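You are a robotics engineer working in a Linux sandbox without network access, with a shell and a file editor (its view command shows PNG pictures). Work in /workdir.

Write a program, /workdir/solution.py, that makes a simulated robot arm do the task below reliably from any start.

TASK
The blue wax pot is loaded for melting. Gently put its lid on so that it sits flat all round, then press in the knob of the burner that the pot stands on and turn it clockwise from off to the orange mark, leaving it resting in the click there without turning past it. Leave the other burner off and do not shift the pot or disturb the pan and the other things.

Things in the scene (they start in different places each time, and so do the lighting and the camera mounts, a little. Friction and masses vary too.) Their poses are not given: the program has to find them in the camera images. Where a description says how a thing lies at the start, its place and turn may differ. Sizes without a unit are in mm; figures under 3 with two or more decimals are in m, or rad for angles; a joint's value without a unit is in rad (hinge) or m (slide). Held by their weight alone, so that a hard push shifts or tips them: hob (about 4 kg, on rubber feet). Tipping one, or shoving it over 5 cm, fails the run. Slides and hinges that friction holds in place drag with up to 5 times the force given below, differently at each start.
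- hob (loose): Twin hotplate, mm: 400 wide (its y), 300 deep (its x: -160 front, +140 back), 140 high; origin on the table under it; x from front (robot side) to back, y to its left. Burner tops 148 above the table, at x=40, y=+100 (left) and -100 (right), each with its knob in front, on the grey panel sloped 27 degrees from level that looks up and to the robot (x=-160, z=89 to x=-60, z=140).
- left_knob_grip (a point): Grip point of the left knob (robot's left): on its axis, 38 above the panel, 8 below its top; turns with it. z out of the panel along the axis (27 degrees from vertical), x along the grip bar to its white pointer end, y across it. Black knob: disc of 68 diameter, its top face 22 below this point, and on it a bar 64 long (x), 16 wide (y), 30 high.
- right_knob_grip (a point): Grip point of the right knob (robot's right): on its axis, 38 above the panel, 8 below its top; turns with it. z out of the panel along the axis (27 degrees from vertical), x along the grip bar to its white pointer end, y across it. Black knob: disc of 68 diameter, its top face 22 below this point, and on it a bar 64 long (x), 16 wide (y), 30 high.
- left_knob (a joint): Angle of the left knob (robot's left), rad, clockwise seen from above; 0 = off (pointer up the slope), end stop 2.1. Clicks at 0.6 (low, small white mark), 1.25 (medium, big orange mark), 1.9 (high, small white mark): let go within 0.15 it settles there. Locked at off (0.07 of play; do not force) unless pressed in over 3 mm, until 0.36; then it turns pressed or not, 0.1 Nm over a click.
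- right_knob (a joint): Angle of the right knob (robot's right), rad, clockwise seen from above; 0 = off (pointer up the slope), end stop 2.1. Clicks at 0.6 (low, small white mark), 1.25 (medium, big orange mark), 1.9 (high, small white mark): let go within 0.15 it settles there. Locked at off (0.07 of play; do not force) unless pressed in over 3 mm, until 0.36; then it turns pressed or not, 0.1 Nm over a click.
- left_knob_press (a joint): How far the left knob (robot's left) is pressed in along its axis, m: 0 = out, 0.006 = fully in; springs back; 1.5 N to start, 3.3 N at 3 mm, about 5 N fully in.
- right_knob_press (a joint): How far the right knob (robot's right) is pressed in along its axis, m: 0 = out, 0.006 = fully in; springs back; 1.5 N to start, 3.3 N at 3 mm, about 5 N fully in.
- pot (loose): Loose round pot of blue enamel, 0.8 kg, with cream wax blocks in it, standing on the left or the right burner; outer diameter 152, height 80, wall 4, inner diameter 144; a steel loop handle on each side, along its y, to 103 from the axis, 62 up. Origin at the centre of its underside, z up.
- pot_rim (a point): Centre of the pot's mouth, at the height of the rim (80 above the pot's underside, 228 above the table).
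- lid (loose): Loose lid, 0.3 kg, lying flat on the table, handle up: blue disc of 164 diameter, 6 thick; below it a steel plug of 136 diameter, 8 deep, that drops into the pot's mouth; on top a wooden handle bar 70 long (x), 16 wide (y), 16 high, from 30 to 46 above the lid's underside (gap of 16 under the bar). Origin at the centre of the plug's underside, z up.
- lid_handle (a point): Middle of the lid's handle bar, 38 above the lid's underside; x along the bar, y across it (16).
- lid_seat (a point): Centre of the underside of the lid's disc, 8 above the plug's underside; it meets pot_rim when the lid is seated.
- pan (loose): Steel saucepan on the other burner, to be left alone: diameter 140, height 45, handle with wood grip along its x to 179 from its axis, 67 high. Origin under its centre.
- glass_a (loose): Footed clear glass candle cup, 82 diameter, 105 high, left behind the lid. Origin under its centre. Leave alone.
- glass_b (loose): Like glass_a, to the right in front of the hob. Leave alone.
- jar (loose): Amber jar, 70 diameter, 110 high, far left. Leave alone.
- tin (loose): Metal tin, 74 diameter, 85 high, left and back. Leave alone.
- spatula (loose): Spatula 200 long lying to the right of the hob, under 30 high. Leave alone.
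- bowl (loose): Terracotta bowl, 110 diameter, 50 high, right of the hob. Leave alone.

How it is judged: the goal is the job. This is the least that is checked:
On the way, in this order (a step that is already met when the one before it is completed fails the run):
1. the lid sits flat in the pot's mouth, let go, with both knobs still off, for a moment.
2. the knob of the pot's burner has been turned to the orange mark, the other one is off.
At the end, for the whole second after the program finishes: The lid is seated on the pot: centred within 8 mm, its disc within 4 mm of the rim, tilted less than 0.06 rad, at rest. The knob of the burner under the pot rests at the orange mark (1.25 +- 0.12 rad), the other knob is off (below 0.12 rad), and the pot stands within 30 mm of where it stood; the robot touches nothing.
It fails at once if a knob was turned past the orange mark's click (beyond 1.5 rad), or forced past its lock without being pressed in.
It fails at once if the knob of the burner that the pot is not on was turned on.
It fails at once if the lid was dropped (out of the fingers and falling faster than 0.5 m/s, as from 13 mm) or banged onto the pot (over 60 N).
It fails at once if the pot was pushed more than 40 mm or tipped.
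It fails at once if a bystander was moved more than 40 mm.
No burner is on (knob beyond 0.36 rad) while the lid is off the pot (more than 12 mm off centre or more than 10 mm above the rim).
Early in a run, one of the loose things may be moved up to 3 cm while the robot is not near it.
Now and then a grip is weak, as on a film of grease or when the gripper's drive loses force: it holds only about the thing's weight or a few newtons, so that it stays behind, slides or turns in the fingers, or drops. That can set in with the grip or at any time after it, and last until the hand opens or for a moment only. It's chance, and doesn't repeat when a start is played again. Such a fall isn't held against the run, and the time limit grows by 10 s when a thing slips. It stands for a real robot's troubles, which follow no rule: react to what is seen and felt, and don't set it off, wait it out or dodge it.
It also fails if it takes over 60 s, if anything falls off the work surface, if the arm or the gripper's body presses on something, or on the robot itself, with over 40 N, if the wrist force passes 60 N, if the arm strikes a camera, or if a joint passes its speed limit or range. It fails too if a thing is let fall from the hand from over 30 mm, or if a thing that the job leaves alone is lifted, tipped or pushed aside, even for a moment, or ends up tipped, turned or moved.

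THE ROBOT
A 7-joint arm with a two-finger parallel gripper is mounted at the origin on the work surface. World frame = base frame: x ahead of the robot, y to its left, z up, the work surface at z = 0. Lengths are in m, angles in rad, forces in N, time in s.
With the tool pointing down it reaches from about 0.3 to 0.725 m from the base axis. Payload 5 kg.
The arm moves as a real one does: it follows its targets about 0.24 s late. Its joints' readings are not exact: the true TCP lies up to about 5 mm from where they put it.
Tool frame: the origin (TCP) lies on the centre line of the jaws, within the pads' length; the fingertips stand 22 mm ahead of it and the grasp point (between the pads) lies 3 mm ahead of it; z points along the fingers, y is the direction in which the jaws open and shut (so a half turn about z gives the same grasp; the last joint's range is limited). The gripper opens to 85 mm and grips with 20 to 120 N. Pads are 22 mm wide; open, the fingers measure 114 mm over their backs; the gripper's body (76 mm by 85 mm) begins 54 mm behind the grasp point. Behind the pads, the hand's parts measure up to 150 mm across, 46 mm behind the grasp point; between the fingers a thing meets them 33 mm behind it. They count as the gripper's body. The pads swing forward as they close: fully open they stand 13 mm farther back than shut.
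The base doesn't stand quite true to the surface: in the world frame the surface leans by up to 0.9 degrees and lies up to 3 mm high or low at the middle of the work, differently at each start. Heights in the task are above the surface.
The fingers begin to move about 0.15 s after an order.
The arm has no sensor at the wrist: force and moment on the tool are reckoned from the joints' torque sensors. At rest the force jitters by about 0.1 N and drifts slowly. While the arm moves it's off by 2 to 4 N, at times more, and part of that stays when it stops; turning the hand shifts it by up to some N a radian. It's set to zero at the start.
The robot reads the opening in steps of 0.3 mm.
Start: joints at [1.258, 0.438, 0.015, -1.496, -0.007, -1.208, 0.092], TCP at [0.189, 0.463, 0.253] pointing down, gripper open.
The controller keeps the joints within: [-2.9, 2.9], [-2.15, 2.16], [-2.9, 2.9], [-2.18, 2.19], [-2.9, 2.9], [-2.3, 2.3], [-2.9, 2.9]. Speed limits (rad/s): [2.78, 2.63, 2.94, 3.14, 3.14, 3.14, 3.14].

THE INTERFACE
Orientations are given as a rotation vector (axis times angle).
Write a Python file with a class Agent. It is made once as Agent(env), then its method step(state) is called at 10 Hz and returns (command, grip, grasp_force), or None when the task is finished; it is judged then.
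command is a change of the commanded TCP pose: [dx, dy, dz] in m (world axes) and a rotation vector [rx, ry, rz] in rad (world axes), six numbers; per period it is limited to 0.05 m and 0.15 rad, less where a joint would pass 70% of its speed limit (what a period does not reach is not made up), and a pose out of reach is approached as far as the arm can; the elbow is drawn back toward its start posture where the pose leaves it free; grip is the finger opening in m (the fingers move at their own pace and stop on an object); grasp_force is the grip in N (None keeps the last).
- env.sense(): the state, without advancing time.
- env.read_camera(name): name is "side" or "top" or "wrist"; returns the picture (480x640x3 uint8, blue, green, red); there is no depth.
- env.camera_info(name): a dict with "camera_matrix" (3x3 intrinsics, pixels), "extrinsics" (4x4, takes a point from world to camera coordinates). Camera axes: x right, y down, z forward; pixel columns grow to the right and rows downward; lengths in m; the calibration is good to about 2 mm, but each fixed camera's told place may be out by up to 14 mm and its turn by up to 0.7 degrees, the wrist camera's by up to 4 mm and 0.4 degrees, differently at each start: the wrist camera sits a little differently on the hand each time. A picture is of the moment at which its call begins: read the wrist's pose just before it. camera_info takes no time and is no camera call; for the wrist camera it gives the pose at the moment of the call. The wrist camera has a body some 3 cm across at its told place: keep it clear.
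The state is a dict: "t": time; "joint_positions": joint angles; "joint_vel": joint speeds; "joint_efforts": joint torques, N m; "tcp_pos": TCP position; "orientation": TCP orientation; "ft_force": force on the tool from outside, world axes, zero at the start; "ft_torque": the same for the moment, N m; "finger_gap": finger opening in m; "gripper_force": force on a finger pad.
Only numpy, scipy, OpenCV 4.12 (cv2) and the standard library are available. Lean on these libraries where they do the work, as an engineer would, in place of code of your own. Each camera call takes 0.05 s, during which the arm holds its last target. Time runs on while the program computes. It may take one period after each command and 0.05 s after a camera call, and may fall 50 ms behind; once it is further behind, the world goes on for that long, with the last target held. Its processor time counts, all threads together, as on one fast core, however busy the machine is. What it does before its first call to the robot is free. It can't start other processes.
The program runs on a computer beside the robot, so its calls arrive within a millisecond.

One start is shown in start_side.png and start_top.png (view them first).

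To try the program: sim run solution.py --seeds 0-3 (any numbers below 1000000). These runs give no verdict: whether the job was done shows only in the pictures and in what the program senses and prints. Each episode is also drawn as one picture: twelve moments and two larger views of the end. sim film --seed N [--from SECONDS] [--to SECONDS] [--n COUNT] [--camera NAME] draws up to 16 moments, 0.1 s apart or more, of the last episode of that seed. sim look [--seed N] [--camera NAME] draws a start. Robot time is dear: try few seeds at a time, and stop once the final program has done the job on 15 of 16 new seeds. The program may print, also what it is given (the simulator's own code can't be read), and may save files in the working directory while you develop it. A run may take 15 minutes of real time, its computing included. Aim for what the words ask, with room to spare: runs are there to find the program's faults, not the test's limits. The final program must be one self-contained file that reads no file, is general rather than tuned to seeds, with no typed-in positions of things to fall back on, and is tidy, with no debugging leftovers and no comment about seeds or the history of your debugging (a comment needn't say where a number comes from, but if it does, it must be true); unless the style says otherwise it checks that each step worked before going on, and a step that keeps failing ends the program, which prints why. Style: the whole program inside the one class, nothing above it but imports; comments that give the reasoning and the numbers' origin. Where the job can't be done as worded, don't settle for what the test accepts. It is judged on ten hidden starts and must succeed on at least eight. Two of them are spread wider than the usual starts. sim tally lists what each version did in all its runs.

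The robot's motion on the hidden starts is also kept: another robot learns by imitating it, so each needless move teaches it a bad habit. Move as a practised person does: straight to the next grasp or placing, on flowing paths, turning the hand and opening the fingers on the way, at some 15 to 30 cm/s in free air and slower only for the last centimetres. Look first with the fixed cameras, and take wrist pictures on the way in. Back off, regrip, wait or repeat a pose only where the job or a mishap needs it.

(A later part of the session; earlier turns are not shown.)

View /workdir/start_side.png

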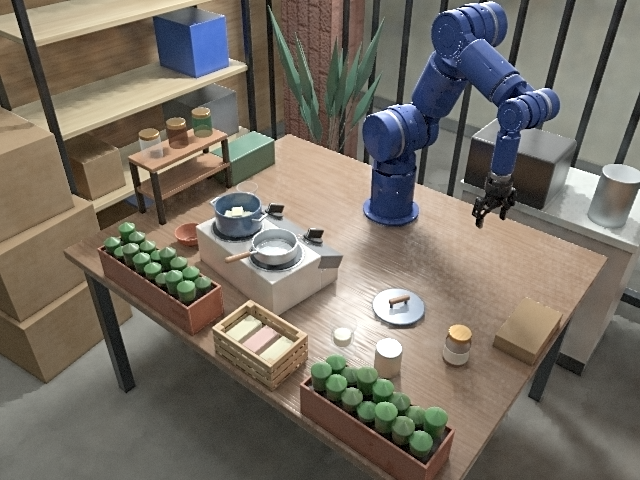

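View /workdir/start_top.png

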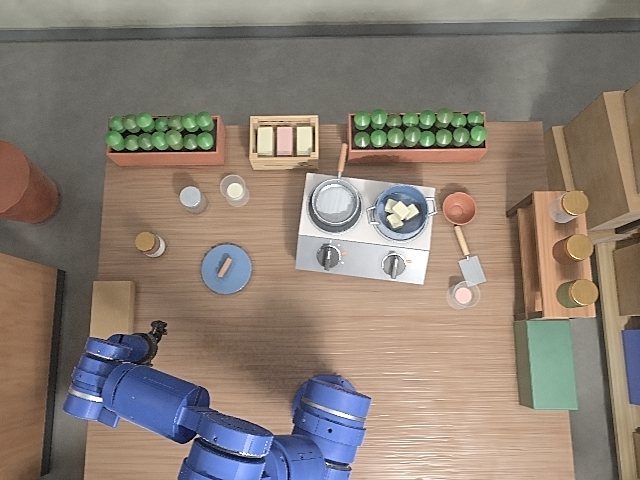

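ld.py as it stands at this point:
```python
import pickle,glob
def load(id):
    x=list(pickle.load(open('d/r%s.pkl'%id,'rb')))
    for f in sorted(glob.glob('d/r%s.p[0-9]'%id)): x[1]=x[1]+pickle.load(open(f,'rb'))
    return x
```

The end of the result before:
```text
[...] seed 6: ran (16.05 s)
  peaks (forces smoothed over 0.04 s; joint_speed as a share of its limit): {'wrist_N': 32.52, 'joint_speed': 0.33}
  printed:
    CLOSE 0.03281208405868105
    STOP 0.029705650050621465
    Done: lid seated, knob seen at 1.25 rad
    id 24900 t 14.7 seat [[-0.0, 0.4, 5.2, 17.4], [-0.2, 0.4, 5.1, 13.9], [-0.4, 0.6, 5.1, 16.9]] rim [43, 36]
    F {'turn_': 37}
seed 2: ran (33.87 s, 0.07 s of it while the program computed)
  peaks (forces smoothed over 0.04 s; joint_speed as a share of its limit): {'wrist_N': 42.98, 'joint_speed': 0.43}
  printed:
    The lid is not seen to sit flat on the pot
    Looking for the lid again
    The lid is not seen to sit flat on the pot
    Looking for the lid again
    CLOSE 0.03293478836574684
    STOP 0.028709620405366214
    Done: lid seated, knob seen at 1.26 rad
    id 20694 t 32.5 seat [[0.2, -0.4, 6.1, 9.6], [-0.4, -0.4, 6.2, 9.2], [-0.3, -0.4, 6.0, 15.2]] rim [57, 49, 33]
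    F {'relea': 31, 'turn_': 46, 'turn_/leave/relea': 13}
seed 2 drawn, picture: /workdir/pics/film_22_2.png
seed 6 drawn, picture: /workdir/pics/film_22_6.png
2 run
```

```bash
cd /workdir; sim tally; cat > est.py <<'E'
import sys,numpy as np,ld
np.set_printoptions(precision=1,suppress=True,linewidth=200,floatmode='fixed',sign=' ')
log,pics,est=ld.load(sys.argv[1])
for (w,s,p,r),e in zip(log,est):
    if float(sys.argv[2])<=s['t']<=float(sys.argv[3]):
        print('%5.2f %-8s'%(s['t'],w),s['tcp_pos']*1e3,'Fz %.1f'%s['ft_force'][2],'lid',e['lid']*1e3,e['lid_rot'].apply([0,0,1])[:2]*1e3,'held',e['held']*1e3 if e['held'] is not None else '','pot',e['pot']*1e3,e['nr'],'cpu %.0f'%(e['cpu']*1e3))
E
python3 est.py 20694 4 18; python3 est.py 24900 4.5 9; python3 - <<'E'
import ld,numpy as np
np.set_printoptions(precision=2,suppress=True,linewidth=200,floatmode='fixed',sign=' ')
for id in('20694','24900'):
  log=ld.load(id)[0]
  for w,s,p,r in log[-45:-6]: print('%.1f'%s['t'],w,s['joint_positions'],(p-s['tcp_pos'])*1e3,s['ft_force'].round(0))
E
```

```text
version 1, probe.py: 12 runs, on seeds 0-11; peak wrist force 0 N, highest fall 0 mm, largest shift of a thing to be left alone 0 mm
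version 2, v0.py: 2 runs, on seeds 0,5; peak wrist force 54 N, highest fall 2 mm, largest shift of a thing to be left alone 0 mm
version 3, dev.py: 2 runs, on seeds 0,5; peak wrist force 60 N, highest fall 0 mm, largest shift of a thing to be left alone 0 mm
version 4, dev.py: 4 runs, on seeds 1-2,6,10; peak wrist force 42 N, highest fall 0 mm, largest shift of a thing to be left alone 5 mm
version 5, dev.py: 2 runs, on seeds 2,6; peak wrist force 43 N, highest fall 0 mm, largest shift of a thing to be left alone 6 mm
The program as it stands hasn't run.
 4.10 carry    [ 494.5  219.2  128.7] Fz -3.0 lid [ 495.5  219.2  104.6] [ 5.6 -4.3] held [ 1.0 -0.0 24.0] pot [643.7 -26.7 228.0] [] cpu 19
 4.25 carry    [ 495.3  219.1  168.3] Fz -2.3 lid [ 496.3  219.1  144.2] [ 4.0 -4.3] held [ 1.0 -0.1 24.1] pot [643.7 -26.7 228.0] [] cpu 16
 4.40 carry    [ 496.5  217.8  208.5] Fz -1.8 lid [ 497.5  217.9  184.4] [ 2.5 -3.8] held [ 1.0 -0.1 24.1] pot [643.7 -26.7 228.0] [] cpu 21
 4.55 carry    [ 499.2  214.3  246.5] Fz -0.5 lid [ 500.3  214.4  222.4] [ 4.3 -4.2] held [ 1.1 -0.1 24.1] pot [643.7 -26.7 228.0] [] cpu 16
 4.70 carry    [ 504.4  206.0  275.1] Fz -1.5 lid [ 505.7  206.1  251.0] [ 4.5 -4.0] held [ 1.1 -0.1 24.1] pot [643.7 -26.7 228.0] [] cpu 27
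 4.85 carry    [ 511.5  193.3  290.5] Fz -2.5 lid [ 512.8  193.5  266.4] [ 5.3 -1.3] held [ 1.1 -0.2 24.1] pot [643.7 -26.7 228.0] [] cpu 30
 5.00 carry    [ 523.4  174.1  300.4] Fz -3.7 lid [ 524.8  174.3  276.3] [-1.3 -2.6] held [ 1.1 -0.2 24.1] pot [643.7 -26.7 228.0] [] cpu 33
 5.15 carry    [ 540.5  146.1  307.0] Fz -2.3 lid [ 542.1  146.3  283.0] [-9.8 -3.1] held [ 1.1 -0.2 24.1] pot [643.7 -26.7 228.0] [] cpu 35
 5.30 carry    [ 560.3  112.9  308.5] Fz -2.5 lid [ 561.9  113.0  284.5] [-9.6 -0.5] held [ 1.1 -0.2 24.1] pot [643.7 -26.7 228.0] [] cpu 31
 5.45 carry    [ 580.8   78.5  309.0] Fz -2.3 lid [ 582.4   78.6  284.8] [-15.7  -1.9] held [ 1.1 -0.1 24.2] pot [624.2 -29.5 224.3] [57] cpu 50
 5.60 carry    [ 601.5   44.1  308.0] Fz -2.0 lid [ 603.1   44.2  283.7] [-18.1  -1.5] held [ 1.1 -0.2 24.3] pot [624.3 -29.3 224.4] [57, 49] cpu 41
 5.75 carry    [ 612.3   10.1  300.6] Fz -1.8 lid [ 613.7   10.2  276.4] [-12.8   0.3] held [ 1.0 -0.2 24.2] pot [624.3 -29.0 224.6] [57, 49, 33] cpu 37
 5.90 seat_    [614.9 -15.4 291.2] Fz -0.5 lid [616.2 -15.5 266.9] [ 0.9 -1.0] held [ 1.1 -0.1 24.3] pot [624.3 -29.0 224.6] [57, 49, 33] cpu 25
 6.05 seat_    [621.2 -24.6 279.7] Fz -1.4 lid [622.5 -24.5 255.5] [-3.1 -0.9] held [ 1.0 -0.2 24.2] pot [624.3 -29.0 224.6] [57, 49, 33] cpu 15
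 6.20 seat_    [624.0 -26.3 273.4] Fz -1.1 lid [625.3 -26.2 249.2] [-5.8 -1.3] held [ 1.0 -0.2 24.2] pot [624.3 -29.0 224.6] [57, 49, 33] cpu 15
 6.35 seat_    [623.2 -27.2 268.7] Fz -1.7 lid [624.4 -27.2 244.5] [-2.1  0.5] held [ 1.0 -0.2 24.2] pot [624.3 -29.0 224.6] [57, 49, 33] cpu 21
 6.50 seat_    [623.2 -27.9 266.7] Fz -2.0 lid [624.3 -27.9 242.5] [-3.6  1.6] held [ 1.0 -0.2 24.2] pot [624.3 -29.0 224.6] [57, 49, 33] cpu 19
 6.65 seat_    [623.5 -28.4 265.8] Fz -1.6 lid [624.6 -28.4 241.6] [-3.6 -0.2] held [ 1.0 -0.2 24.2] pot [624.3 -29.0 224.6] [57, 49, 33] cpu 20
 6.80 seat_    [623.3 -28.8 263.7] Fz -2.1 lid [624.6 -28.4 241.6] [-3.6 -0.2] held [ 1.0 -0.2 24.2] pot [624.3 -29.0 224.6] [57, 49, 33] cpu 2
 6.90 seat_    [623.1 -28.9 262.2] Fz -1.7 lid [624.6 -28.4 241.6] [-3.6 -0.2] held [ 1.0 -0.2 24.2] pot [624.3 -29.0 224.6] [57, 49, 33] cpu 0
 7.00 seat_    [623.3 -28.9 260.8] Fz -1.2 lid [624.6 -28.4 241.6] [-3.6 -0.2] held [ 1.0 -0.2 24.2] pot [624.3 -29.0 224.6] [57, 49, 33] cpu 0
 7.10 seat_    [623.4 -28.7 259.0] Fz -1.5 lid [624.6 -28.4 241.6] [-3.6 -0.2] held [ 1.0 -0.2 24.2] pot [624.3 -29.0 224.6] [57, 49, 33] cpu 1
 7.20 seat_    [623.2 -28.7 257.3] Fz -1.0 lid [624.6 -28.4 241.6] [-3.6 -0.2] held [ 1.0 -0.2 24.2] pot [624.3 -29.0 224.6] [57, 49, 33] cpu 1
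 7.30 seat_    [623.2 -28.8 256.0] Fz -1.0 lid [624.6 -28.4 241.6] [-3.6 -0.2] held [ 1.0 -0.2 24.2] pot [624.3 -29.0 224.6] [57, 49, 33] cpu 0
 7.40 seat_    [623.2 -28.8 254.9] Fz -1.0 lid [624.6 -28.4 241.6] [-3.6 -0.2] held [ 1.0 -0.2 24.2] pot [624.3 -29.0 224.6] [57, 49, 33] cpu 0
 7.50 seat_    [623.3 -28.9 254.0] Fz 8.7 lid [624.6 -28.4 241.6] [-3.6 -0.2] held [ 1.0 -0.2 24.2] pot [624.3 -29.0 224.6] [57, 49, 33] cpu 0
 7.60 relea    [623.4 -29.0 253.7] Fz 30.3 lid [624.6 -28.4 241.6] [-3.6 -0.2] held [ 1.0 -0.2 24.2] pot [624.3 -29.0 224.6] [57, 49, 33] cpu 0
 7.70 reach    [623.4 -29.6 253.7] Fz 11.6 lid [625.1 -27.8 231.3] [ 64.5 -48.5] held [ 1.0 -0.2 24.2] pot [624.3 -29.0 224.6] [57, 49, 33] cpu 33
 7.85 reach    [623.1 -29.4 252.7] Fz 2.5 lid [625.1 -27.8 231.3] [ 64.5 -48.5] held [ 1.0 -0.2 24.2] pot [624.3 -29.0 224.6] [57, 49, 33] cpu 20
 8.00 reach    [622.3 -28.4 258.5] Fz -0.8 lid [625.1 -27.8 231.3] [ 64.5 -48.5] held [ 1.0 -0.2 24.2] pot [624.3 -29.0 224.6] [57, 49, 33] cpu 16
 8.15 reach    [615.8 -28.3 270.2] Fz 0.1 lid [625.1 -27.8 231.3] [ 64.5 -48.5] held [ 1.0 -0.2 24.2] pot [624.3 -29.0 224.6] [57, 49, 33] cpu 16
 8.30 reach    [603.1 -26.4 280.0] Fz -0.6 lid [625.1 -20.5 229.7] [ 6.8 -8.1] held [ 1.0 -0.2 24.2] pot [624.3 -29.0 224.6] [57, 49, 33] cpu 34
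 8.45 reach    [579.9 -23.2 285.7] Fz -0.7 lid [625.0 -20.2 229.7] [ 13.6   4.0] held [ 1.0 -0.2 24.2] pot [624.3 -29.0 224.6] [57, 49, 33] cpu 26
 8.60 reach    [546.8 -18.2 288.6] Fz -1.1 lid [624.6 -21.2 228.9] [ 13.4 -21.5] held [ 1.0 -0.2 24.2] pot [624.3 -29.0 224.6] [57, 49, 33] cpu 31
 8.75 recov    [508.8 -12.7 287.7] Fz -1.6 lid [624.7 -21.3 228.6] [ 32.2 -18.4] held [ 1.0 -0.2 24.2] pot [624.3 -29.0 224.6] [57, 49, 33] cpu 27
 8.90 recov    [473.2  -6.4 281.2] Fz -0.8 lid [624.7 -21.3 228.6] [ 32.2 -18.4] held [ 1.0 -0.2 24.2] pot [624.3 -29.0 224.6] [57, 49, 33] cpu 0
 9.00 recov/hover [457.8  -3.6 279.3] Fz -1.1 lid [655.2 -22.1 198.0] [-0.0 -0.0] held [ 1.0 -0.2 24.2] pot [624.3 -29.0 224.6] [57, 49, 33] cpu 74
 9.20 recov/hover [452.0  -3.0 282.0] Fz -1.2 lid [655.2 -22.1 198.0] [-0.0 -0.0] held [ 1.0 -0.2 24.2] pot [624.3 -29.0 224.6] [57, 49, 33] cpu 0
 9.30 recov/hover [451.7  -3.8 282.2] Fz -1.2 lid [655.2 -22.1 198.0] [-0.0 -0.0] held [ 1.0 -0.2 24.2] pot [624.3 -29.0 224.6] [57, 49, 33] cpu 0
 9.40 recov/hover [448.8  -4.2 285.0] Fz -2.2 lid [655.2 -22.1 198.0] [-0.0 -0.0] held [ 1.0 -0.2 24.2] pot [624.3 -29.0 224.6] [57, 49, 33] cpu 0
 9.50 recov/hover [454.2  -5.6 296.2] Fz -0.6 lid [655.2 -22.1 198.0] [-0.0 -0.0] held [ 1.0 -0.2 24.2] pot [624.3 -29.0 224.6] [57, 49, 33] cpu 0
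 9.60 recov/hover [462.2  -8.8 306.4] Fz -0.1 lid [655.2 -22.1 198.0] [-0.0 -0.0] held [ 1.0 -0.2 24.2] pot [624.3 -29.0 224.6] [57, 49, 33] cpu 0
 9.70 recov/hover [473.6  -9.7 313.1] Fz 0.5 lid [655.2 -22.1 198.0] [-0.0 -0.0] held [ 1.0 -0.2 24.2] pot [624.3 -29.0 224.6] [57, 49, 33] cpu 1
 9.80 recov/hover [490.9 -10.7 318.8] Fz 0.0 lid [655.2 -22.1 198.0] [-0.0 -0.0] held [ 1.0 -0.2 24.2] pot [624.3 -29.0 224.6] [57, 49, 33] cpu 2
 9.90 recov/hover [513.2 -11.8 323.0] Fz -2.4 lid [655.2 -22.1 198.0] [-0.0 -0.0] held [ 1.0 -0.2 24.2] pot [624.3 -29.0 224.6] [57, 49, 33] cpu 0
10.00 recov/hover [538.1 -12.0 325.0] Fz -0.6 lid [655.2 -22.1 198.0] [-0.0 -0.0] held [ 1.0 -0.2 24.2] pot [624.3 -29.0 224.6] [57, 49, 33] cpu 0
10.10 recov/hover [564.7 -14.2 326.0] Fz -1.6 lid [655.2 -22.1 198.0] [-0.0 -0.0] held [ 1.0 -0.2 24.2] pot [624.3 -29.0 224.6] [57, 49, 33] cpu 2
10.20 recov/hover [591.4 -16.0 325.1] Fz -0.8 lid [655.2 -22.1 198.0] [-0.0 -0.0] held [ 1.0 -0.2 24.2] pot [624.3 -29.0 224.6] [57, 49, 33] cpu 1
10.30 recov/hover [614.4 -17.7 322.5] Fz -1.1 lid [655.2 -22.1 198.0] [-0.0 -0.0] held [ 1.0 -0.2 24.2] pot [624.3 -29.0 224.6] [57, 49, 33] cpu 2
10.40 recov/hover/settl [632.4 -19.3 319.6] Fz -0.2 lid [655.2 -22.1 198.0] [-0.0 -0.0] held [ 1.0 -0.2 24.2] pot [624.3 -29.0 224.6] [57, 49, 33] cpu 0
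10.50 recov/hover/settl [644.9 -20.3 315.9] Fz -1.3 lid [655.2 -22.1 198.0] [-0.0 -0.0] held [ 1.0 -0.2 24.2] pot [624.3 -29.0 224.6] [57, 49, 33] cpu 0
10.60 pick_    [651.0 -21.0 312.8] Fz -0.8 lid [625.3 -20.7 229.9] [-32.0  -8.9] held [ 1.0 -0.2 24.2] pot [624.3 -29.0 224.6] [57, 49, 33] cpu 131
10.80 pick_    [654.0 -21.4 311.6] Fz -0.9 lid [625.3 -20.6 229.6] [-38.0  -1.4] held [ 1.0 -0.2 24.2] pot [624.3 -29.0 224.6] [57, 49, 33] cpu 26
10.95 pick_    [649.6 -19.9 304.8] Fz -1.0 lid [625.1 -20.5 229.4] [-31.8  -6.4] held [ 1.0 -0.2 24.2] pot [624.3 -29.0 224.6] [57, 49, 33] cpu 24
11.10 pick_    [636.4 -21.1 297.8] Fz -0.3 lid [625.1 -21.0 229.8] [  4.3 -14.2] held [ 1.0 -0.2 24.2] pot [624.3 -29.0 224.6] [57, 49, 33] cpu 26
11.25 pick_    [626.9 -24.5 294.1] Fz 1.5 lid [625.4 -20.7 229.4] [  1.7 -10.0] held [ 1.0 -0.2 24.2] pot [624.3 -29.0 224.6] [57, 49, 33] cpu 21
11.40 pick_/settl [626.4 -21.4 281.9] Fz 2.4 lid [625.4 -20.7 229.4] [  1.7 -10.0] held [ 1.0 -0.2 24.2] pot [624.3 -29.0 224.6] [57, 49, 33] cpu 0
11.50 pick_/settl [627.0 -19.9 270.2] Fz 1.2 lid [625.4 -20.7 229.4] [  1.7 -10.0] held [ 1.0 -0.2 24.2] pot [624.3 -29.0 224.6] [57, 49, 33] cpu 0
11.60 pick_/settl [625.6 -19.9 259.9] Fz -0.6 lid [625.4 -20.7 229.4] [  1.7 -10.0] held [ 1.0 -0.2 24.2] pot [624.3 -29.0 224.6] [57, 49, 33] cpu 0
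11.70 pick_/close [625.3 -20.5 255.9] Fz -0.0 lid [625.4 -20.7 229.4] [  1.7 -10.0] held [ 1.0 -0.2 24.2] pot [624.3 -29.0 224.6] [57, 49, 33] cpu 0
11.80 pick_/close [625.6 -20.4 255.0] Fz 0.8 lid [625.4 -20.7 229.4] [  1.7 -10.0] held [ 1.0 -0.2 24.2] pot [624.3 -29.0 224.6] [57, 49, 33] cpu 0
11.90 pick_/close [625.4 -20.4 254.6] Fz 0.7 lid [625.4 -20.7 229.4] [  1.7 -10.0] held [ 1.0 -0.2 24.2] pot [624.3 -29.0 224.6] [57, 49, 33] cpu 0
12.00 pick_/close [625.4 -20.4 254.6] Fz 0.8 lid [625.4 -20.7 229.4] [  1.7 -10.0] held [ 1.0 -0.2 24.2] pot [624.3 -29.0 224.6] [57, 49, 33] cpu 0
12.10 carry    [625.4 -20.9 254.7] Fz 6.5 lid [625.8 -20.5 229.8] [ 5.3 -9.7] held [ 0.4 -0.2 24.9] pot [624.3 -29.0 224.6] [] cpu 30
12.25 carry    [625.7 -21.0 254.6] Fz 10.8 lid [626.1 -20.6 229.7] [ 4.1 -9.5] held [ 0.4 -0.2 25.0] pot [624.3 -29.0 224.6] [] cpu 20
12.40 carry    [623.6 -21.1 259.5] Fz -4.5 lid [623.8 -20.8 234.6] [ 18.3 -10.6] held [ 0.4 -0.2 24.9] pot [624.3 -29.0 224.6] [] cpu 21
12.55 carry    [625.7 -20.4 279.3] Fz -3.9 lid [626.1 -20.0 254.4] [  8.2 -11.2] held [ 0.4 -0.1 24.9] pot [624.3 -29.0 224.6] [] cpu 20
12.70 carry    [625.4 -22.6 296.6] Fz -2.3 lid [625.8 -22.3 271.7] [  0.1 -11.5] held [ 0.4 -0.1 24.9] pot [624.3 -29.0 224.6] [] cpu 16
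12.85 carry    [621.9 -35.6 305.8] Fz -0.8 lid [622.5 -35.2 280.9] [-5.5 -8.0] held [ 0.4 -0.2 24.9] pot [624.3 -29.0 224.6] [] cpu 17
13.00 carry    [606.4 -62.1 306.5] Fz -2.8 lid [606.8 -61.6 281.7] [12.5 -1.8] held [ 0.5 -0.3 24.8] pot [624.6 -23.9 226.5] [26] cpu 45
13.15 carry    [592.0 -97.7 306.0] Fz -2.0 lid [592.3 -97.5 281.1] [12.9 -2.8] held [ 0.4 -0.1 24.9] pot [624.8 -23.5 225.6] [26, 33] cpu 31
13.30 carry    [ 578.2 -129.6  304.4] Fz -2.0 lid [ 578.6 -129.4  279.4] [ 5.5 -2.2] held [ 0.4 -0.1 25.0] pot [624.8 -23.5 225.6] [26, 33] cpu 21
13.45 carry    [ 570.5 -148.6  302.8] Fz -2.4 lid [ 571.0 -148.4  277.8] [ 1.2 -2.3] held [ 0.4 -0.2 25.0] pot [624.8 -23.5 225.6] [26, 33] cpu 20
13.60 carry    [ 571.2 -145.3  302.3] Fz -2.7 lid [ 571.7 -145.1  277.3] [-1.0 -1.2] held [ 0.4 -0.2 25.0] pot [624.8 -23.5 225.6] [26, 33] cpu 16
13.75 carry    [ 583.7 -120.7  304.4] Fz -3.9 lid [ 584.5 -120.6  279.3] [-13.3   1.2] held [ 0.4 -0.2 25.1] pot [624.8 -23.5 225.6] [26, 33] cpu 19
13.90 carry    [600.1 -85.2 303.3] Fz -2.6 lid [601.0 -84.9 278.5] [-8.0  2.9] held [ 0.4 -0.3 24.8] pot [624.7 -23.9 226.7] [26, 33, 39] cpu 42
14.05 carry    [613.5 -53.5 296.9] Fz -3.7 lid [614.4 -53.1 272.2] [-16.6   4.3] held [ 0.5 -0.4 24.7] pot [624.7 -23.9 226.7] [26, 33, 39] cpu 23
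14.20 seat_    [618.4 -34.9 286.1] Fz -2.6 lid [618.9 -34.8 261.3] [-4.2 -3.0] held [ 0.4 -0.2 24.9] pot [624.7 -23.9 226.7] [26, 33, 39] cpu 18
14.35 seat_    [621.7 -28.5 277.8] Fz -2.7 lid [622.1 -28.3 252.9] [ 2.7 -5.8] held [ 0.4 -0.1 24.9] pot [624.7 -23.9 226.7] [26, 33, 39] cpu 19
14.50 seat_    [623.4 -26.7 273.0] Fz -2.6 lid [623.8 -26.4 248.2] [ 3.8 -8.1] held [ 0.4 -0.1 24.9] pot [624.7 -23.9 226.7] [26, 33, 39] cpu 19
14.65 seat_    [626.1 -24.9 272.1] Fz -1.9 lid [626.7 -24.7 247.2] [-6.0 -6.8] held [ 0.4 -0.1 24.9] pot [624.7 -23.9 226.7] [26, 33, 39] cpu 20
14.80 seat_    [625.1 -22.2 268.6] Fz -3.2 lid [625.7 -22.0 243.7] [ 0.8 -3.3] held [ 0.4 -0.2 24.9] pot [624.7 -23.9 226.7] [26, 33, 39] cpu 20
14.95 seat_    [624.8 -21.7 267.4] Fz -2.7 lid [625.7 -22.0 243.7] [ 0.8 -3.3] held [ 0.4 -0.2 24.9] pot [624.7 -23.9 226.7] [26, 33, 39] cpu 0
15.05 seat_    [624.8 -22.1 267.5] Fz -2.6 lid [625.7 -22.0 243.7] [ 0.8 -3.3] held [ 0.4 -0.2 24.9] pot [624.7 -23.9 226.7] [26, 33, 39] cpu 0
15.15 seat_    [624.8 -22.1 267.5] Fz -2.4 lid [625.7 -22.0 243.7] [ 0.8 -3.3] held [ 0.4 -0.2 24.9] pot [624.7 -23.9 226.7] [26, 33, 39] cpu 0
15.25 seat_    [624.9 -22.0 266.8] Fz -2.7 lid [625.7 -22.0 243.7] [ 0.8 -3.3] held [ 0.4 -0.2 24.9] pot [624.7 -23.9 226.7] [26, 33, 39] cpu 3
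15.35 seat_    [624.4 -22.0 266.1] Fz -2.8 lid [625.7 -22.0 243.7] [ 0.8 -3.3] held [ 0.4 -0.2 24.9] pot [624.7 -23.9 226.7] [26, 33, 39] cpu 0
15.45 seat_    [624.4 -21.9 265.9] Fz -2.2 lid [625.7 -22.0 243.7] [ 0.8 -3.3] held [ 0.4 -0.2 24.9] pot [624.7 -23.9 226.7] [26, 33, 39] cpu 0
15.55 seat_    [624.3 -21.9 265.7] Fz -2.0 lid [625.7 -22.0 243.7] [ 0.8 -3.3] held [ 0.4 -0.2 24.9] pot [624.7 -23.9 226.7] [26, 33, 39] cpu 1
15.65 seat_    [624.3 -21.9 265.8] Fz -2.3 lid [625.7 -22.0 243.7] [ 0.8 -3.3] held [ 0.4 -0.2 24.9] pot [624.7 -23.9 226.7] [26, 33, 39] cpu 2
15.75 seat_    [624.3 -21.9 266.8] Fz -2.8 lid [625.7 -22.0 243.7] [ 0.8 -3.3] held [ 0.4 -0.2 24.9] pot [624.7 -23.9 226.7] [26, 33, 39] cpu 0
15.85 seat_    [624.3 -21.9 267.7] Fz -3.0 lid [625.7 -22.0 243.7] [ 0.8 -3.3] held [ 0.4 -0.2 24.9] pot [624.7 -23.9 226.7] [26, 33, 39] cpu 0
15.95 seat_    [624.4 -22.9 268.2] Fz -2.8 lid [625.7 -22.0 243.7] [ 0.8 -3.3] held [ 0.4 -0.2 24.9] pot [624.7 -23.9 226.7] [26, 33, 39] cpu 0
16.05 seat_    [624.3 -23.9 268.1] Fz -2.1 lid [625.7 -22.0 243.7] [ 0.8 -3.3] held [ 0.4 -0.2 24.9] pot [624.7 -23.9 226.7] [26, 33, 39] cpu 0
16.15 seat_    [624.4 -24.4 267.6] Fz -2.0 lid [625.7 -22.0 243.7] [ 0.8 -3.3] held [ 0.4 -0.2 24.9] pot [624.7 -23.9 226.7] [26, 33, 39] cpu 0
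16.25 seat_    [624.4 -24.4 266.4] Fz -1.8 lid [625.7 -22.0 243.7] [ 0.8 -3.3] held [ 0.4 -0.2 24.9] pot [624.7 -23.9 226.7] [26, 33, 39] cpu 2
16.35 seat_    [624.4 -24.2 265.0] Fz -1.7 lid [625.7 -22.0 243.7] [ 0.8 -3.3] held [ 0.4 -0.2 24.9] pot [624.7 -23.9 226.7] [26, 33, 39] cpu 1
16.45 seat_    [624.5 -24.0 263.6] Fz -2.0 lid [625.7 -22.0 243.7] [ 0.8 -3.3] held [ 0.4 -0.2 24.9] pot [624.7 -23.9 226.7] [26, 33, 39] cpu 1
16.55 seat_    [624.5 -23.9 262.5] Fz -1.5 lid [625.7 -22.0 243.7] [ 0.8 -3.3] held [ 0.4 -0.2 24.9] pot [624.7 -23.9 226.7] [26, 33, 39] cpu 0
16.65 seat_    [624.6 -23.8 261.8] Fz -1.6 lid [625.7 -22.0 243.7] [ 0.8 -3.3] held [ 0.4 -0.2 24.9] pot [624.7 -23.9 226.7] [26, 33, 39] cpu 0
16.75 seat_    [624.7 -23.7 261.3] Fz -1.8 lid [625.7 -22.0 243.7] [ 0.8 -3.3] held [ 0.4 -0.2 24.9] pot [624.7 -23.9 226.7] [26, 33, 39] cpu 1
16.85 seat_    [624.7 -23.6 260.8] Fz -1.7 lid [625.7 -22.0 243.7] [ 0.8 -3.3] held [ 0.4 -0.2 24.9] pot [624.7 -23.9 226.7] [26, 33, 39] cpu 0
16.95 seat_    [624.7 -23.6 260.1] Fz -1.5 lid [625.7 -22.0 243.7] [ 0.8 -3.3] held [ 0.4 -0.2 24.9] pot [624.7 -23.9 226.7] [26, 33, 39] cpu 0
17.05 seat_    [624.6 -23.5 258.5] Fz -2.3 lid [625.7 -22.0 243.7] [ 0.8 -3.3] held [ 0.4 -0.2 24.9] pot [624.7 -23.9 226.7] [26, 33, 39] cpu 0
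17.15 seat_    [624.4 -23.5 257.0] Fz -2.5 lid [625.7 -22.0 243.7] [ 0.8 -3.3] held [ 0.4 -0.2 24.9] pot [624.7 -23.9 226.7] [26, 33, 39] cpu 0
17.25 seat_    [624.4 -23.4 256.2] Fz -2.6 lid [625.7 -22.0 243.7] [ 0.8 -3.3] held [ 0.4 -0.2 24.9] pot [624.7 -23.9 226.7] [26, 33, 39] cpu 0
17.35 seat_    [624.5 -23.4 255.8] Fz -2.3 lid [625.7 -22.0 243.7] [ 0.8 -3.3] held [ 0.4 -0.2 24.9] pot [624.7 -23.9 226.7] [26, 33, 39] cpu 0
17.45 seat_    [624.5 -23.3 255.4] Fz -0.8 lid [625.7 -22.0 243.7] [ 0.8 -3.3] held [ 0.4 -0.2 24.9] pot [624.7 -23.9 226.7] [26, 33, 39] cpu 0
17.55 seat_    [624.6 -23.3 255.0] Fz 1.4 lid [625.7 -22.0 243.7] [ 0.8 -3.3] held [ 0.4 -0.2 24.9] pot [624.7 -23.9 226.7] [26, 33, 39] cpu 0
17.65 relea    [624.5 -23.8 254.7] Fz 3.5 lid [625.7 -22.0 243.7] [ 0.8 -3.3] held [ 0.4 -0.2 24.9] pot [624.7 -23.9 226.7] [26, 33, 39] cpu 0
17.75 reach    [624.4 -23.9 254.7] Fz -0.3 lid [624.8 -25.3 234.7] [  66.8 -117.0] held [ 0.4 -0.2 24.9] pot [624.7 -23.9 226.7] [26, 33, 39] cpu 34
17.90 reach    [624.4 -24.7 254.7] Fz -0.6 lid [625.1 -24.7 232.7] [ 77.5 -81.2] held [ 0.4 -0.2 24.9] pot [624.7 -23.9 226.7] [26, 33, 39] cpu 34
 4.50 carry    [ 525.9  379.5  235.0] Fz -5.0 lid [ 525.5  379.4  208.1] [13.2 -3.5] held [-0.3  0.0 26.9] pot [ 571.2 -102.5  228.0] [] cpu 15
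 4.65 carry    [ 529.6  346.9  257.6] Fz -3.2 lid [ 529.3  346.8  230.7] [10.2 -2.4] held [-0.3  0.0 26.9] pot [ 571.2 -102.5  228.0] [] cpu 18
 4.80 carry    [ 533.5  312.4  278.0] Fz -3.3 lid [ 533.2  312.3  251.1] [ 7.3 -0.5] held [-0.3  0.0 26.8] pot [ 571.2 -102.5  228.0] [] cpu 16
 4.95 carry    [ 537.3  277.7  293.6] Fz -2.7 lid [ 537.1  277.7  266.8] [ 1.9 -2.8] held [-0.3  0.0 26.8] pot [ 571.2 -102.5  228.0] [] cpu 18
 5.10 carry    [ 539.1  240.0  301.8] Fz -3.3 lid [ 538.9  239.8  274.9] [ 2.5 -3.4] held [-0.4  0.1 26.9] pot [ 571.2 -102.5  228.0] [] cpu 21
 5.25 carry    [ 542.1  200.0  305.2] Fz -2.4 lid [ 541.8  199.8  278.4] [ 5.3 -0.3] held [-0.3  0.1 26.9] pot [ 571.2 -102.5  228.0] [] cpu 16
 5.40 carry    [ 546.2  158.9  306.5] Fz -1.9 lid [ 545.9  158.7  279.5] [ 2.5 -1.1] held [-0.3  0.1 27.0] pot [ 571.2 -102.5  228.0] [] cpu 36
 5.55 carry    [ 550.3  119.1  307.0] Fz -2.1 lid [ 550.0  118.9  280.0] [ 1.5  1.7] held [-0.3  0.1 27.0] pot [ 571.2 -102.5  228.0] [] cpu 31
 5.70 carry    [ 554.3   78.8  307.4] Fz -2.7 lid [ 554.0   78.5  280.7] [-4.6  5.1] held [-0.4  0.2 26.8] pot [ 571.2 -102.5  228.0] [] cpu 30
 5.85 carry    [ 558.4   38.7  307.5] Fz -3.7 lid [ 558.1   38.5  280.5] [-3.0  3.0] held [-0.3  0.1 27.0] pot [ 571.2 -102.5  228.0] [] cpu 34
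 6.00 carry    [560.3  -4.4 307.9] Fz -4.6 lid [560.1  -4.5 280.9] [-2.2  3.8] held [-0.3  0.1 26.9] pot [568.6 -95.5 226.9] [43] cpu 50
 6.15 carry    [563.7 -45.0 306.2] Fz -1.5 lid [563.6 -45.1 279.3] [-4.3  4.5] held [-0.3 -0.0 26.9] pot [568.7 -95.6 226.8] [43, 36] cpu 35
 6.30 seat_    [565.8 -73.3 298.6] Fz -2.2 lid [565.6 -73.6 271.5] [-8.6 -5.7] held [-0.3  0.3 27.1] pot [568.7 -95.6 226.8] [43, 36] cpu 19
 6.45 seat_    [569.1 -88.5 288.5] Fz -2.3 lid [569.1 -88.5 261.6] [-9.5  1.4] held [-0.4 -0.0 27.0] pot [568.7 -95.6 226.8] [43, 36] cpu 20
 6.60 seat_    [568.5 -92.2 277.6] Fz -3.5 lid [568.3 -92.2 250.6] [-0.1 -0.6] held [-0.3 -0.0 27.0] pot [568.7 -95.6 226.8] [43, 36] cpu 18
 6.75 seat_    [569.3 -93.3 273.7] Fz -3.3 lid [569.0 -93.4 246.7] [ 0.6  1.7] held [-0.3 -0.0 27.0] pot [568.7 -95.6 226.8] [43, 36] cpu 18
 6.90 seat_    [569.4 -93.8 271.1] Fz -3.2 lid [569.0 -93.9 244.1] [-0.2  0.6] held [-0.4 -0.0 27.0] pot [568.7 -95.6 226.8] [43, 36] cpu 18
 7.05 seat_    [569.0 -95.0 268.6] Fz -3.1 lid [569.0 -93.9 244.1] [-0.2  0.6] held [-0.4 -0.0 27.0] pot [568.7 -95.6 226.8] [43, 36] cpu 0
 7.15 seat_    [569.0 -95.4 267.1] Fz -2.8 lid [569.0 -93.9 244.1] [-0.2  0.6] held [-0.4 -0.0 27.0] pot [568.7 -95.6 226.8] [43, 36] cpu 0
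 7.25 seat_    [568.9 -95.4 265.3] Fz -2.4 lid [569.0 -93.9 244.1] [-0.2  0.6] held [-0.4 -0.0 27.0] pot [568.7 -95.6 226.8] [43, 36] cpu 0
 7.35 seat_    [568.9 -95.2 263.4] Fz -2.2 lid [569.0 -93.9 244.1] [-0.2  0.6] held [-0.4 -0.0 27.0] pot [568.7 -95.6 226.8] [43, 36] cpu 0
 7.45 seat_    [569.0 -95.1 262.5] Fz -2.1 lid [569.0 -93.9 244.1] [-0.2  0.6] held [-0.4 -0.0 27.0] pot [568.7 -95.6 226.8] [43, 36] cpu 0
 7.55 seat_    [569.1 -95.2 262.1] Fz -1.9 lid [569.0 -93.9 244.1] [-0.2  0.6] held [-0.4 -0.0 27.0] pot [568.7 -95.6 226.8] [43, 36] cpu 0
 7.65 seat_    [569.2 -95.3 261.7] Fz -1.7 lid [569.0 -93.9 244.1] [-0.2  0.6] held [-0.4 -0.0 27.0] pot [568.7 -95.6 226.8] [43, 36] cpu 0
 7.75 seat_    [569.3 -95.3 261.1] Fz -1.8 lid [569.0 -93.9 244.1] [-0.2  0.6] held [-0.4 -0.0 27.0] pot [568.7 -95.6 226.8] [43, 36] cpu 0
 7.85 seat_    [569.3 -95.3 260.5] Fz -0.5 lid [569.0 -93.9 244.1] [-0.2  0.6] held [-0.4 -0.0 27.0] pot [568.7 -95.6 226.8] [43, 36] cpu 0
 7.95 seat_    [569.4 -95.4 260.1] Fz 2.3 lid [569.0 -93.9 244.1] [-0.2  0.6] held [-0.4 -0.0 27.0] pot [568.7 -95.6 226.8] [43, 36] cpu 1
 8.05 relea    [569.4 -95.4 259.8] Fz 3.2 lid [569.0 -93.9 244.1] [-0.2  0.6] held [-0.4 -0.0 27.0] pot [568.7 -95.6 226.8] [43, 36] cpu 0
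 8.15 reach    [569.5 -95.4 260.1] Fz 1.3 lid [569.2 -97.1 235.8] [ 95.5 -93.5] held [-0.4 -0.0 27.0] pot [568.7 -95.6 226.8] [43, 36] cpu 37
 8.30 reach    [570.5 -95.3 261.4] Fz -0.2 lid [568.8 -95.3 232.0] [19.9 -4.9] held [-0.4 -0.0 27.0] pot [568.7 -95.6 226.8] [43, 36] cpu 45
 8.45 reach    [570.1 -95.4 266.8] Fz -0.7 lid [568.7 -95.2 232.0] [17.1 -3.6] held [-0.4 -0.0 27.0] pot [568.7 -95.6 226.8] [43, 36] cpu 34
 8.60 reach    [562.5 -94.9 276.9] Fz 0.5 lid [568.5 -95.2 231.9] [13.4 -3.5] held [-0.4 -0.0 27.0] pot [568.7 -95.6 226.8] [43, 36] cpu 34
 8.75 reach    [546.7 -94.9 285.7] Fz 0.9 lid [568.4 -95.0 231.9] [16.7 -2.8] held [-0.4 -0.0 27.0] pot [568.7 -95.6 226.8] [43, 36] cpu 29
 8.90 reach    [523.2 -97.4 291.1] Fz 1.1 lid [568.4 -95.0 231.9] [16.7 -2.8] held [-0.4 -0.0 27.0] pot [568.7 -95.6 226.8] [43, 36] cpu 13
28.1 turn_/close [ 0.20  0.39 -0.10 -2.01 -0.04 -0.53  0.29] [ 1.95  2.11 -0.38] [-1.00 -1.00  0.00]
28.1 turn_/close [ 0.21  0.39 -0.10 -2.01 -0.04 -0.52  0.29] [ 2.53  2.27  0.25] [-1.00  0.00  2.00]
28.2 turn_/close [ 0.21  0.40 -0.11 -2.01 -0.03 -0.52  0.29] [ 1.69  1.05  0.12] [-2.00  9.00  1.00]
28.4 turn_ [ 0.21  0.40 -0.11 -2.01 -0.03 -0.52  0.29] [ 2.03  0.00 -0.98] [-5.00 -2.00  1.00]
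28.4 turn_ [ 0.22  0.40 -0.11 -2.01 -0.03 -0.52  0.28] [ 2.10  0.06 -1.31] [-7.00  0.00 -1.00]
28.6 turn_ [ 0.22  0.40 -0.12 -2.01 -0.02 -0.52  0.28] [ 2.18  0.05 -1.34] [-6.00 -0.00  0.00]
28.6 turn_ [ 0.22  0.40 -0.12 -2.01 -0.02 -0.52  0.28] [ 2.12  0.04 -1.19] [-5.00 -0.00  1.00]
28.8 turn_ [ 0.22  0.40 -0.12 -2.00 -0.02 -0.52  0.28] [ 2.05  0.03 -1.10] [-5.00 -0.00  1.00]
28.9 turn_ [ 0.22  0.41 -0.12 -2.00 -0.02 -0.52  0.28] [ 1.94  0.03 -0.99] [-6.00 -0.00  1.00]
28.9 turn_ [ 0.23  0.41 -0.12 -2.00 -0.02 -0.52  0.27] [ 1.93  0.01 -0.95] [-7.00 -0.00  2.00]
29.1 turn_ [ 0.23  0.41 -0.13 -2.00 -0.01 -0.52  0.27] [ 1.94  0.01 -0.95] [-7.00 -0.00  2.00]
29.1 turn_ [ 0.23  0.41 -0.13 -2.00 -0.01 -0.52  0.27] [ 1.94  0.01 -0.96] [-7.00 -0.00  2.00]
29.2 turn_ [ 0.23  0.41 -0.13 -2.00 -0.01 -0.52  0.27] [ 1.94  0.00 -0.96] [-7.00 -1.00  2.00]
29.4 turn_ [ 0.23  0.41 -0.13 -2.00 -0.01 -0.52  0.27] [ 1.94 -0.01 -0.96] [-7.00 -0.00  2.00]
29.4 turn_ [ 0.23  0.42 -0.13 -2.00 -0.00 -0.52  0.26] [ 1.94 -0.01 -0.96] [-8.00 -0.00  3.00]
29.6 turn_ [ 0.23  0.42 -0.14 -2.00 -0.00 -0.52  0.26] [ 0.82  0.15  1.30] [-10.00   0.00   7.00]
29.6 turn_ [ 0.24  0.42 -0.14 -1.99 -0.00 -0.52  0.26] [ 0.70  0.15  1.52] [-13.00   1.00  14.00]
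29.8 turn_ [ 0.24  0.42 -0.14 -1.99  0.00 -0.52  0.26] [ 0.76  0.12  1.43] [-11.00  -0.00   9.00]
29.9 turn_ [ 0.24  0.42 -0.14 -1.99  0.01 -0.52  0.26] [ 0.81 -0.12  1.33] [-9.00 -8.00  5.00]
29.9 turn_ [ 0.24  0.42 -0.15 -1.99  0.02 -0.52  0.27] [ 0.91 -0.78  1.29] [ -6.00 -18.00   5.00]
30.1 turn_ [ 0.23  0.42 -0.15 -1.99  0.05 -0.52  0.28] [ 0.94 -1.07  1.51] [ -6.00 -18.00  12.00]
30.1 turn_ [ 0.22  0.42 -0.15 -1.99  0.08 -0.52  0.29] [ 0.87 -1.06  2.15] [-8.00 -9.00 29.00]
30.2 turn_ [ 0.20  0.42 -0.15 -1.98  0.12 -0.52  0.32] [ 0.63 -0.91  2.81] [-15.00   3.00  44.00]
30.4 turn_ [ 0.18  0.41 -0.15 -1.98  0.16 -0.52  0.34] [ 0.69 -0.66  2.60] [-12.00  13.00  33.00]
30.4 turn_ [ 0.16  0.41 -0.15 -1.98  0.22 -0.51  0.37] [ 0.51 -0.49  2.10] [-14.00  17.00  18.00]
30.6 turn_ [ 0.14  0.41 -0.14 -1.99  0.27 -0.51  0.40] [ 0.17 -0.65  1.83] [-18.00  13.00  12.00]
30.6 turn_ [ 0.12  0.40 -0.14 -1.99  0.33 -0.50  0.43] [-0.47 -0.60  2.95] [-18.00  14.00  17.00]
30.8 turn_ [ 0.10  0.40 -0.14 -2.00  0.38 -0.49  0.46] [-1.08 -0.56  3.91] [-15.00  14.00  14.00]
30.9 turn_ [ 0.08  0.39 -0.14 -2.01  0.44 -0.48  0.49] [-1.64 -0.50  4.70] [-10.00  14.00   5.00]
30.9 turn_ [ 0.06  0.38 -0.13 -2.02  0.50 -0.46  0.52] [-2.04 -0.45  5.22] [-6.00 13.00 -0.00]
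31.1 turn_ [ 0.04  0.38 -0.13 -2.03  0.55 -0.45  0.55] [-1.96 -0.44  4.85] [-4.00 13.00 -1.00]
31.1 turn_ [ 0.03  0.37 -0.13 -2.04  0.59 -0.44  0.57] [-1.55 -0.46  3.74] [-4.00 14.00 -2.00]
31.2 turn_ [ 0.02  0.36 -0.13 -2.05  0.63 -0.44  0.59] [-1.18 -0.43  2.72] [-4.00 14.00 -3.00]
31.4 turn_ [ 0.01  0.36 -0.13 -2.06  0.66 -0.43  0.60] [-0.94 -0.37  2.05] [-3.00 14.00 -3.00]
31.4 turn_ [ 0.01  0.36 -0.13 -2.06  0.68 -0.42  0.61] [-0.90 -0.19  1.71] [-3.00 14.00 -2.00]
31.6 turn_ [ 0.00  0.36 -0.13 -2.07  0.69 -0.42  0.61] [-0.91 -0.09  1.58] [-3.00 14.00 -3.00]
31.6 turn_/leave/relea [ 0.00  0.35 -0.13 -2.07  0.70 -0.42  0.61] [-0.93 -0.15  1.56] [-3.00 12.00 -3.00]
31.8 turn_/leave/relea [ 0.00  0.35 -0.13 -2.07  0.70 -0.42  0.62] [-0.94 -0.21  1.59] [-3.00 11.00 -2.00]
31.9 turn_/leave [ 0.00  0.35 -0.13 -2.07  0.70 -0.41  0.62] [-4.05 -0.28  6.26] [-1.00  1.00 -1.00]
10.3 turn_ [-0.02  0.30 -0.16 -2.07  0.15 -0.56 -0.26] [  4.57   0.15 -15.14] [ 0.00 -2.00  3.00]
10.4 turn_ [-0.02  0.31 -0.16 -2.07  0.15 -0.54 -0.26] [ 1.99  0.18 -9.45] [-1.00 -3.00  3.00]
10.5 turn_ [-0.02  0.32 -0.15 -2.07  0.16 -0.53 -0.27] [ 0.84 -0.04 -5.10] [-0.00 -2.00  3.00]
10.6 turn_ [-0.02  0.33 -0.15 -2.07  0.16 -0.53 -0.27] [ 0.42 -0.21 -2.66] [-0.00 -2.00  3.00]
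10.7 turn_/close [-0.02  0.33 -0.15 -2.07  0.16 -0.53 -0.27] [ 0.09 -0.25 -1.76] [-1.00 -2.00  4.00]
10.8 turn_/close [-0.02  0.33 -0.15 -2.07  0.16 -0.53 -0.27] [-0.10 -0.31 -1.37] [-2.00 -3.00  4.00]
10.9 turn_/close [-0.02  0.33 -0.15 -2.07  0.16 -0.52 -0.27] [-0.11 -0.44 -1.01] [-2.00 -1.00  5.00]
11.0 turn_/close [-0.02  0.33 -0.15 -2.07  0.16 -0.52 -0.27] [ 0.01 -0.49 -0.66] [ -1.00 -10.00   5.00]
11.1 turn_ [-0.02  0.33 -0.15 -2.07  0.16 -0.52 -0.27] [ 0.30 -0.28 -1.71] [ -3.00 -15.00   5.00]
11.2 turn_ [-0.02  0.34 -0.15 -2.07  0.16 -0.52 -0.27] [ 0.47 -0.28 -1.92] [ -1.00 -15.00   6.00]
11.3 turn_ [-0.02  0.34 -0.15 -2.07  0.16 -0.52 -0.27] [ 0.48 -0.21 -1.96] [ -2.00 -13.00   6.00]
11.4 turn_ [-0.02  0.34 -0.15 -2.07  0.16 -0.52 -0.27] [ 0.43 -0.19 -1.70] [ -1.00 -13.00   7.00]
11.5 turn_ [-0.02  0.34 -0.15 -2.07  0.16 -0.52 -0.27] [ 0.38 -0.19 -1.48] [ -0.00 -13.00   7.00]
11.6 turn_ [-0.02  0.34 -0.15 -2.07  0.16 -0.52 -0.27] [ 0.36 -0.21 -1.39] [  0.00 -13.00   8.00]
11.7 turn_ [-0.02  0.34 -0.15 -2.07  0.17 -0.52 -0.27] [ 0.37 -0.21 -1.35] [  1.00 -13.00   9.00]
11.8 turn_ [-0.02  0.34 -0.15 -2.07  0.17 -0.52 -0.27] [ 0.38 -0.22 -1.32] [  2.00 -13.00   9.00]
11.9 turn_ [-0.02  0.34 -0.15 -2.07  0.17 -0.52 -0.28] [-0.51 -0.30  0.67] [ -1.00 -13.00  16.00]
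12.0 turn_ [-0.02  0.34 -0.15 -2.07  0.17 -0.51 -0.28] [-0.53 -0.42  1.00] [ -3.00 -13.00  24.00]
12.1 turn_ [-0.02  0.34 -0.15 -2.07  0.17 -0.51 -0.28] [-0.52 -0.78  1.17] [ -3.00 -19.00  25.00]
12.2 turn_ [-0.02  0.34 -0.15 -2.07  0.17 -0.51 -0.28] [-0.52 -1.26  1.41] [ -4.00 -26.00  28.00]
12.3 turn_ [-0.03  0.34 -0.15 -2.07  0.19 -0.52 -0.27] [-0.61 -1.31  1.51] [ -7.00 -20.00  26.00]
12.4 turn_ [-0.04  0.34 -0.15 -2.06  0.21 -0.52 -0.26] [-0.46 -1.16  1.16] [ -2.00 -12.00  13.00]
12.5 turn_ [-0.06  0.34 -0.15 -2.06  0.24 -0.54 -0.24] [-0.15 -0.93  0.65] [ 3.00 -3.00  9.00]
12.6 turn_ [-0.08  0.34 -0.15 -2.05  0.28 -0.55 -0.22] [ 0.17 -0.66  0.40] [  6.00   4.00  10.00]
12.7 turn_ [-0.10  0.35 -0.15 -2.04  0.32 -0.56 -0.20] [ 0.12 -0.69  0.49] [ 6.00  3.00  8.00]
12.8 turn_ [-0.12  0.35 -0.15 -2.03  0.37 -0.57 -0.17] [ 0.10 -0.70  0.64] [ 8.00  3.00  9.00]
12.9 turn_ [-0.15  0.35 -0.15 -2.03  0.42 -0.59 -0.14] [ 0.08 -0.72  0.70] [ 8.00  5.00  9.00]
13.0 turn_ [-0.18  0.35 -0.15 -2.03  0.47 -0.60 -0.10] [-0.60 -0.86  1.87] [ 7.00  1.00  9.00]
13.1 turn_ [-0.20  0.36 -0.15 -2.02  0.52 -0.61 -0.07] [-1.38 -1.05  3.09] [ 5.00 -6.00  6.00]
13.2 turn_ [-0.23  0.36 -0.15 -2.02  0.57 -0.61 -0.03] [-2.29 -1.39  3.98] [ -2.00 -13.00   2.00]
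13.3 turn_ [-0.25  0.36 -0.15 -2.02  0.62 -0.62 -0.00] [-3.06 -1.43  4.05] [-12.00 -13.00  -3.00]
13.4 turn_ [-0.27  0.36 -0.16 -2.03  0.66 -0.63  0.03] [-3.06 -1.33  3.69] [-10.00  -8.00  -4.00]
13.5 turn_ [-0.28  0.36 -0.16 -2.03  0.70 -0.64  0.05] [-2.82 -1.38  3.15] [-7.00 -7.00 -3.00]
13.6 turn_ [-0.30  0.36 -0.17 -2.04  0.73 -0.64  0.08] [-2.60 -1.40  2.68] [-6.00 -7.00 -1.00]
13.7 turn_ [-0.31  0.36 -0.17 -2.04  0.75 -0.64  0.09] [-2.41 -1.43  2.32] [-3.00 -7.00 -1.00]
13.8 turn_ [-0.31  0.36 -0.17 -2.04  0.77 -0.65  0.10] [-2.01 -1.36  1.80] [ 1.00 -5.00  2.00]
13.9 turn_/leave/relea [-0.32  0.36 -0.18 -2.04  0.78 -0.65  0.11] [-1.63 -1.23  1.34] [ 6.00 -2.00  4.00]
14.0 turn_/leave/relea [-0.32  0.36 -0.18 -2.04  0.79 -0.65  0.11] [-1.61 -1.26  1.23] [ 5.00 -3.00  3.00]
14.1 turn_/leave [-0.32  0.36 -0.18 -2.04  0.79 -0.65  0.12] [-3.44 -2.58  6.28] [ 0.00 -6.00  1.00]
```

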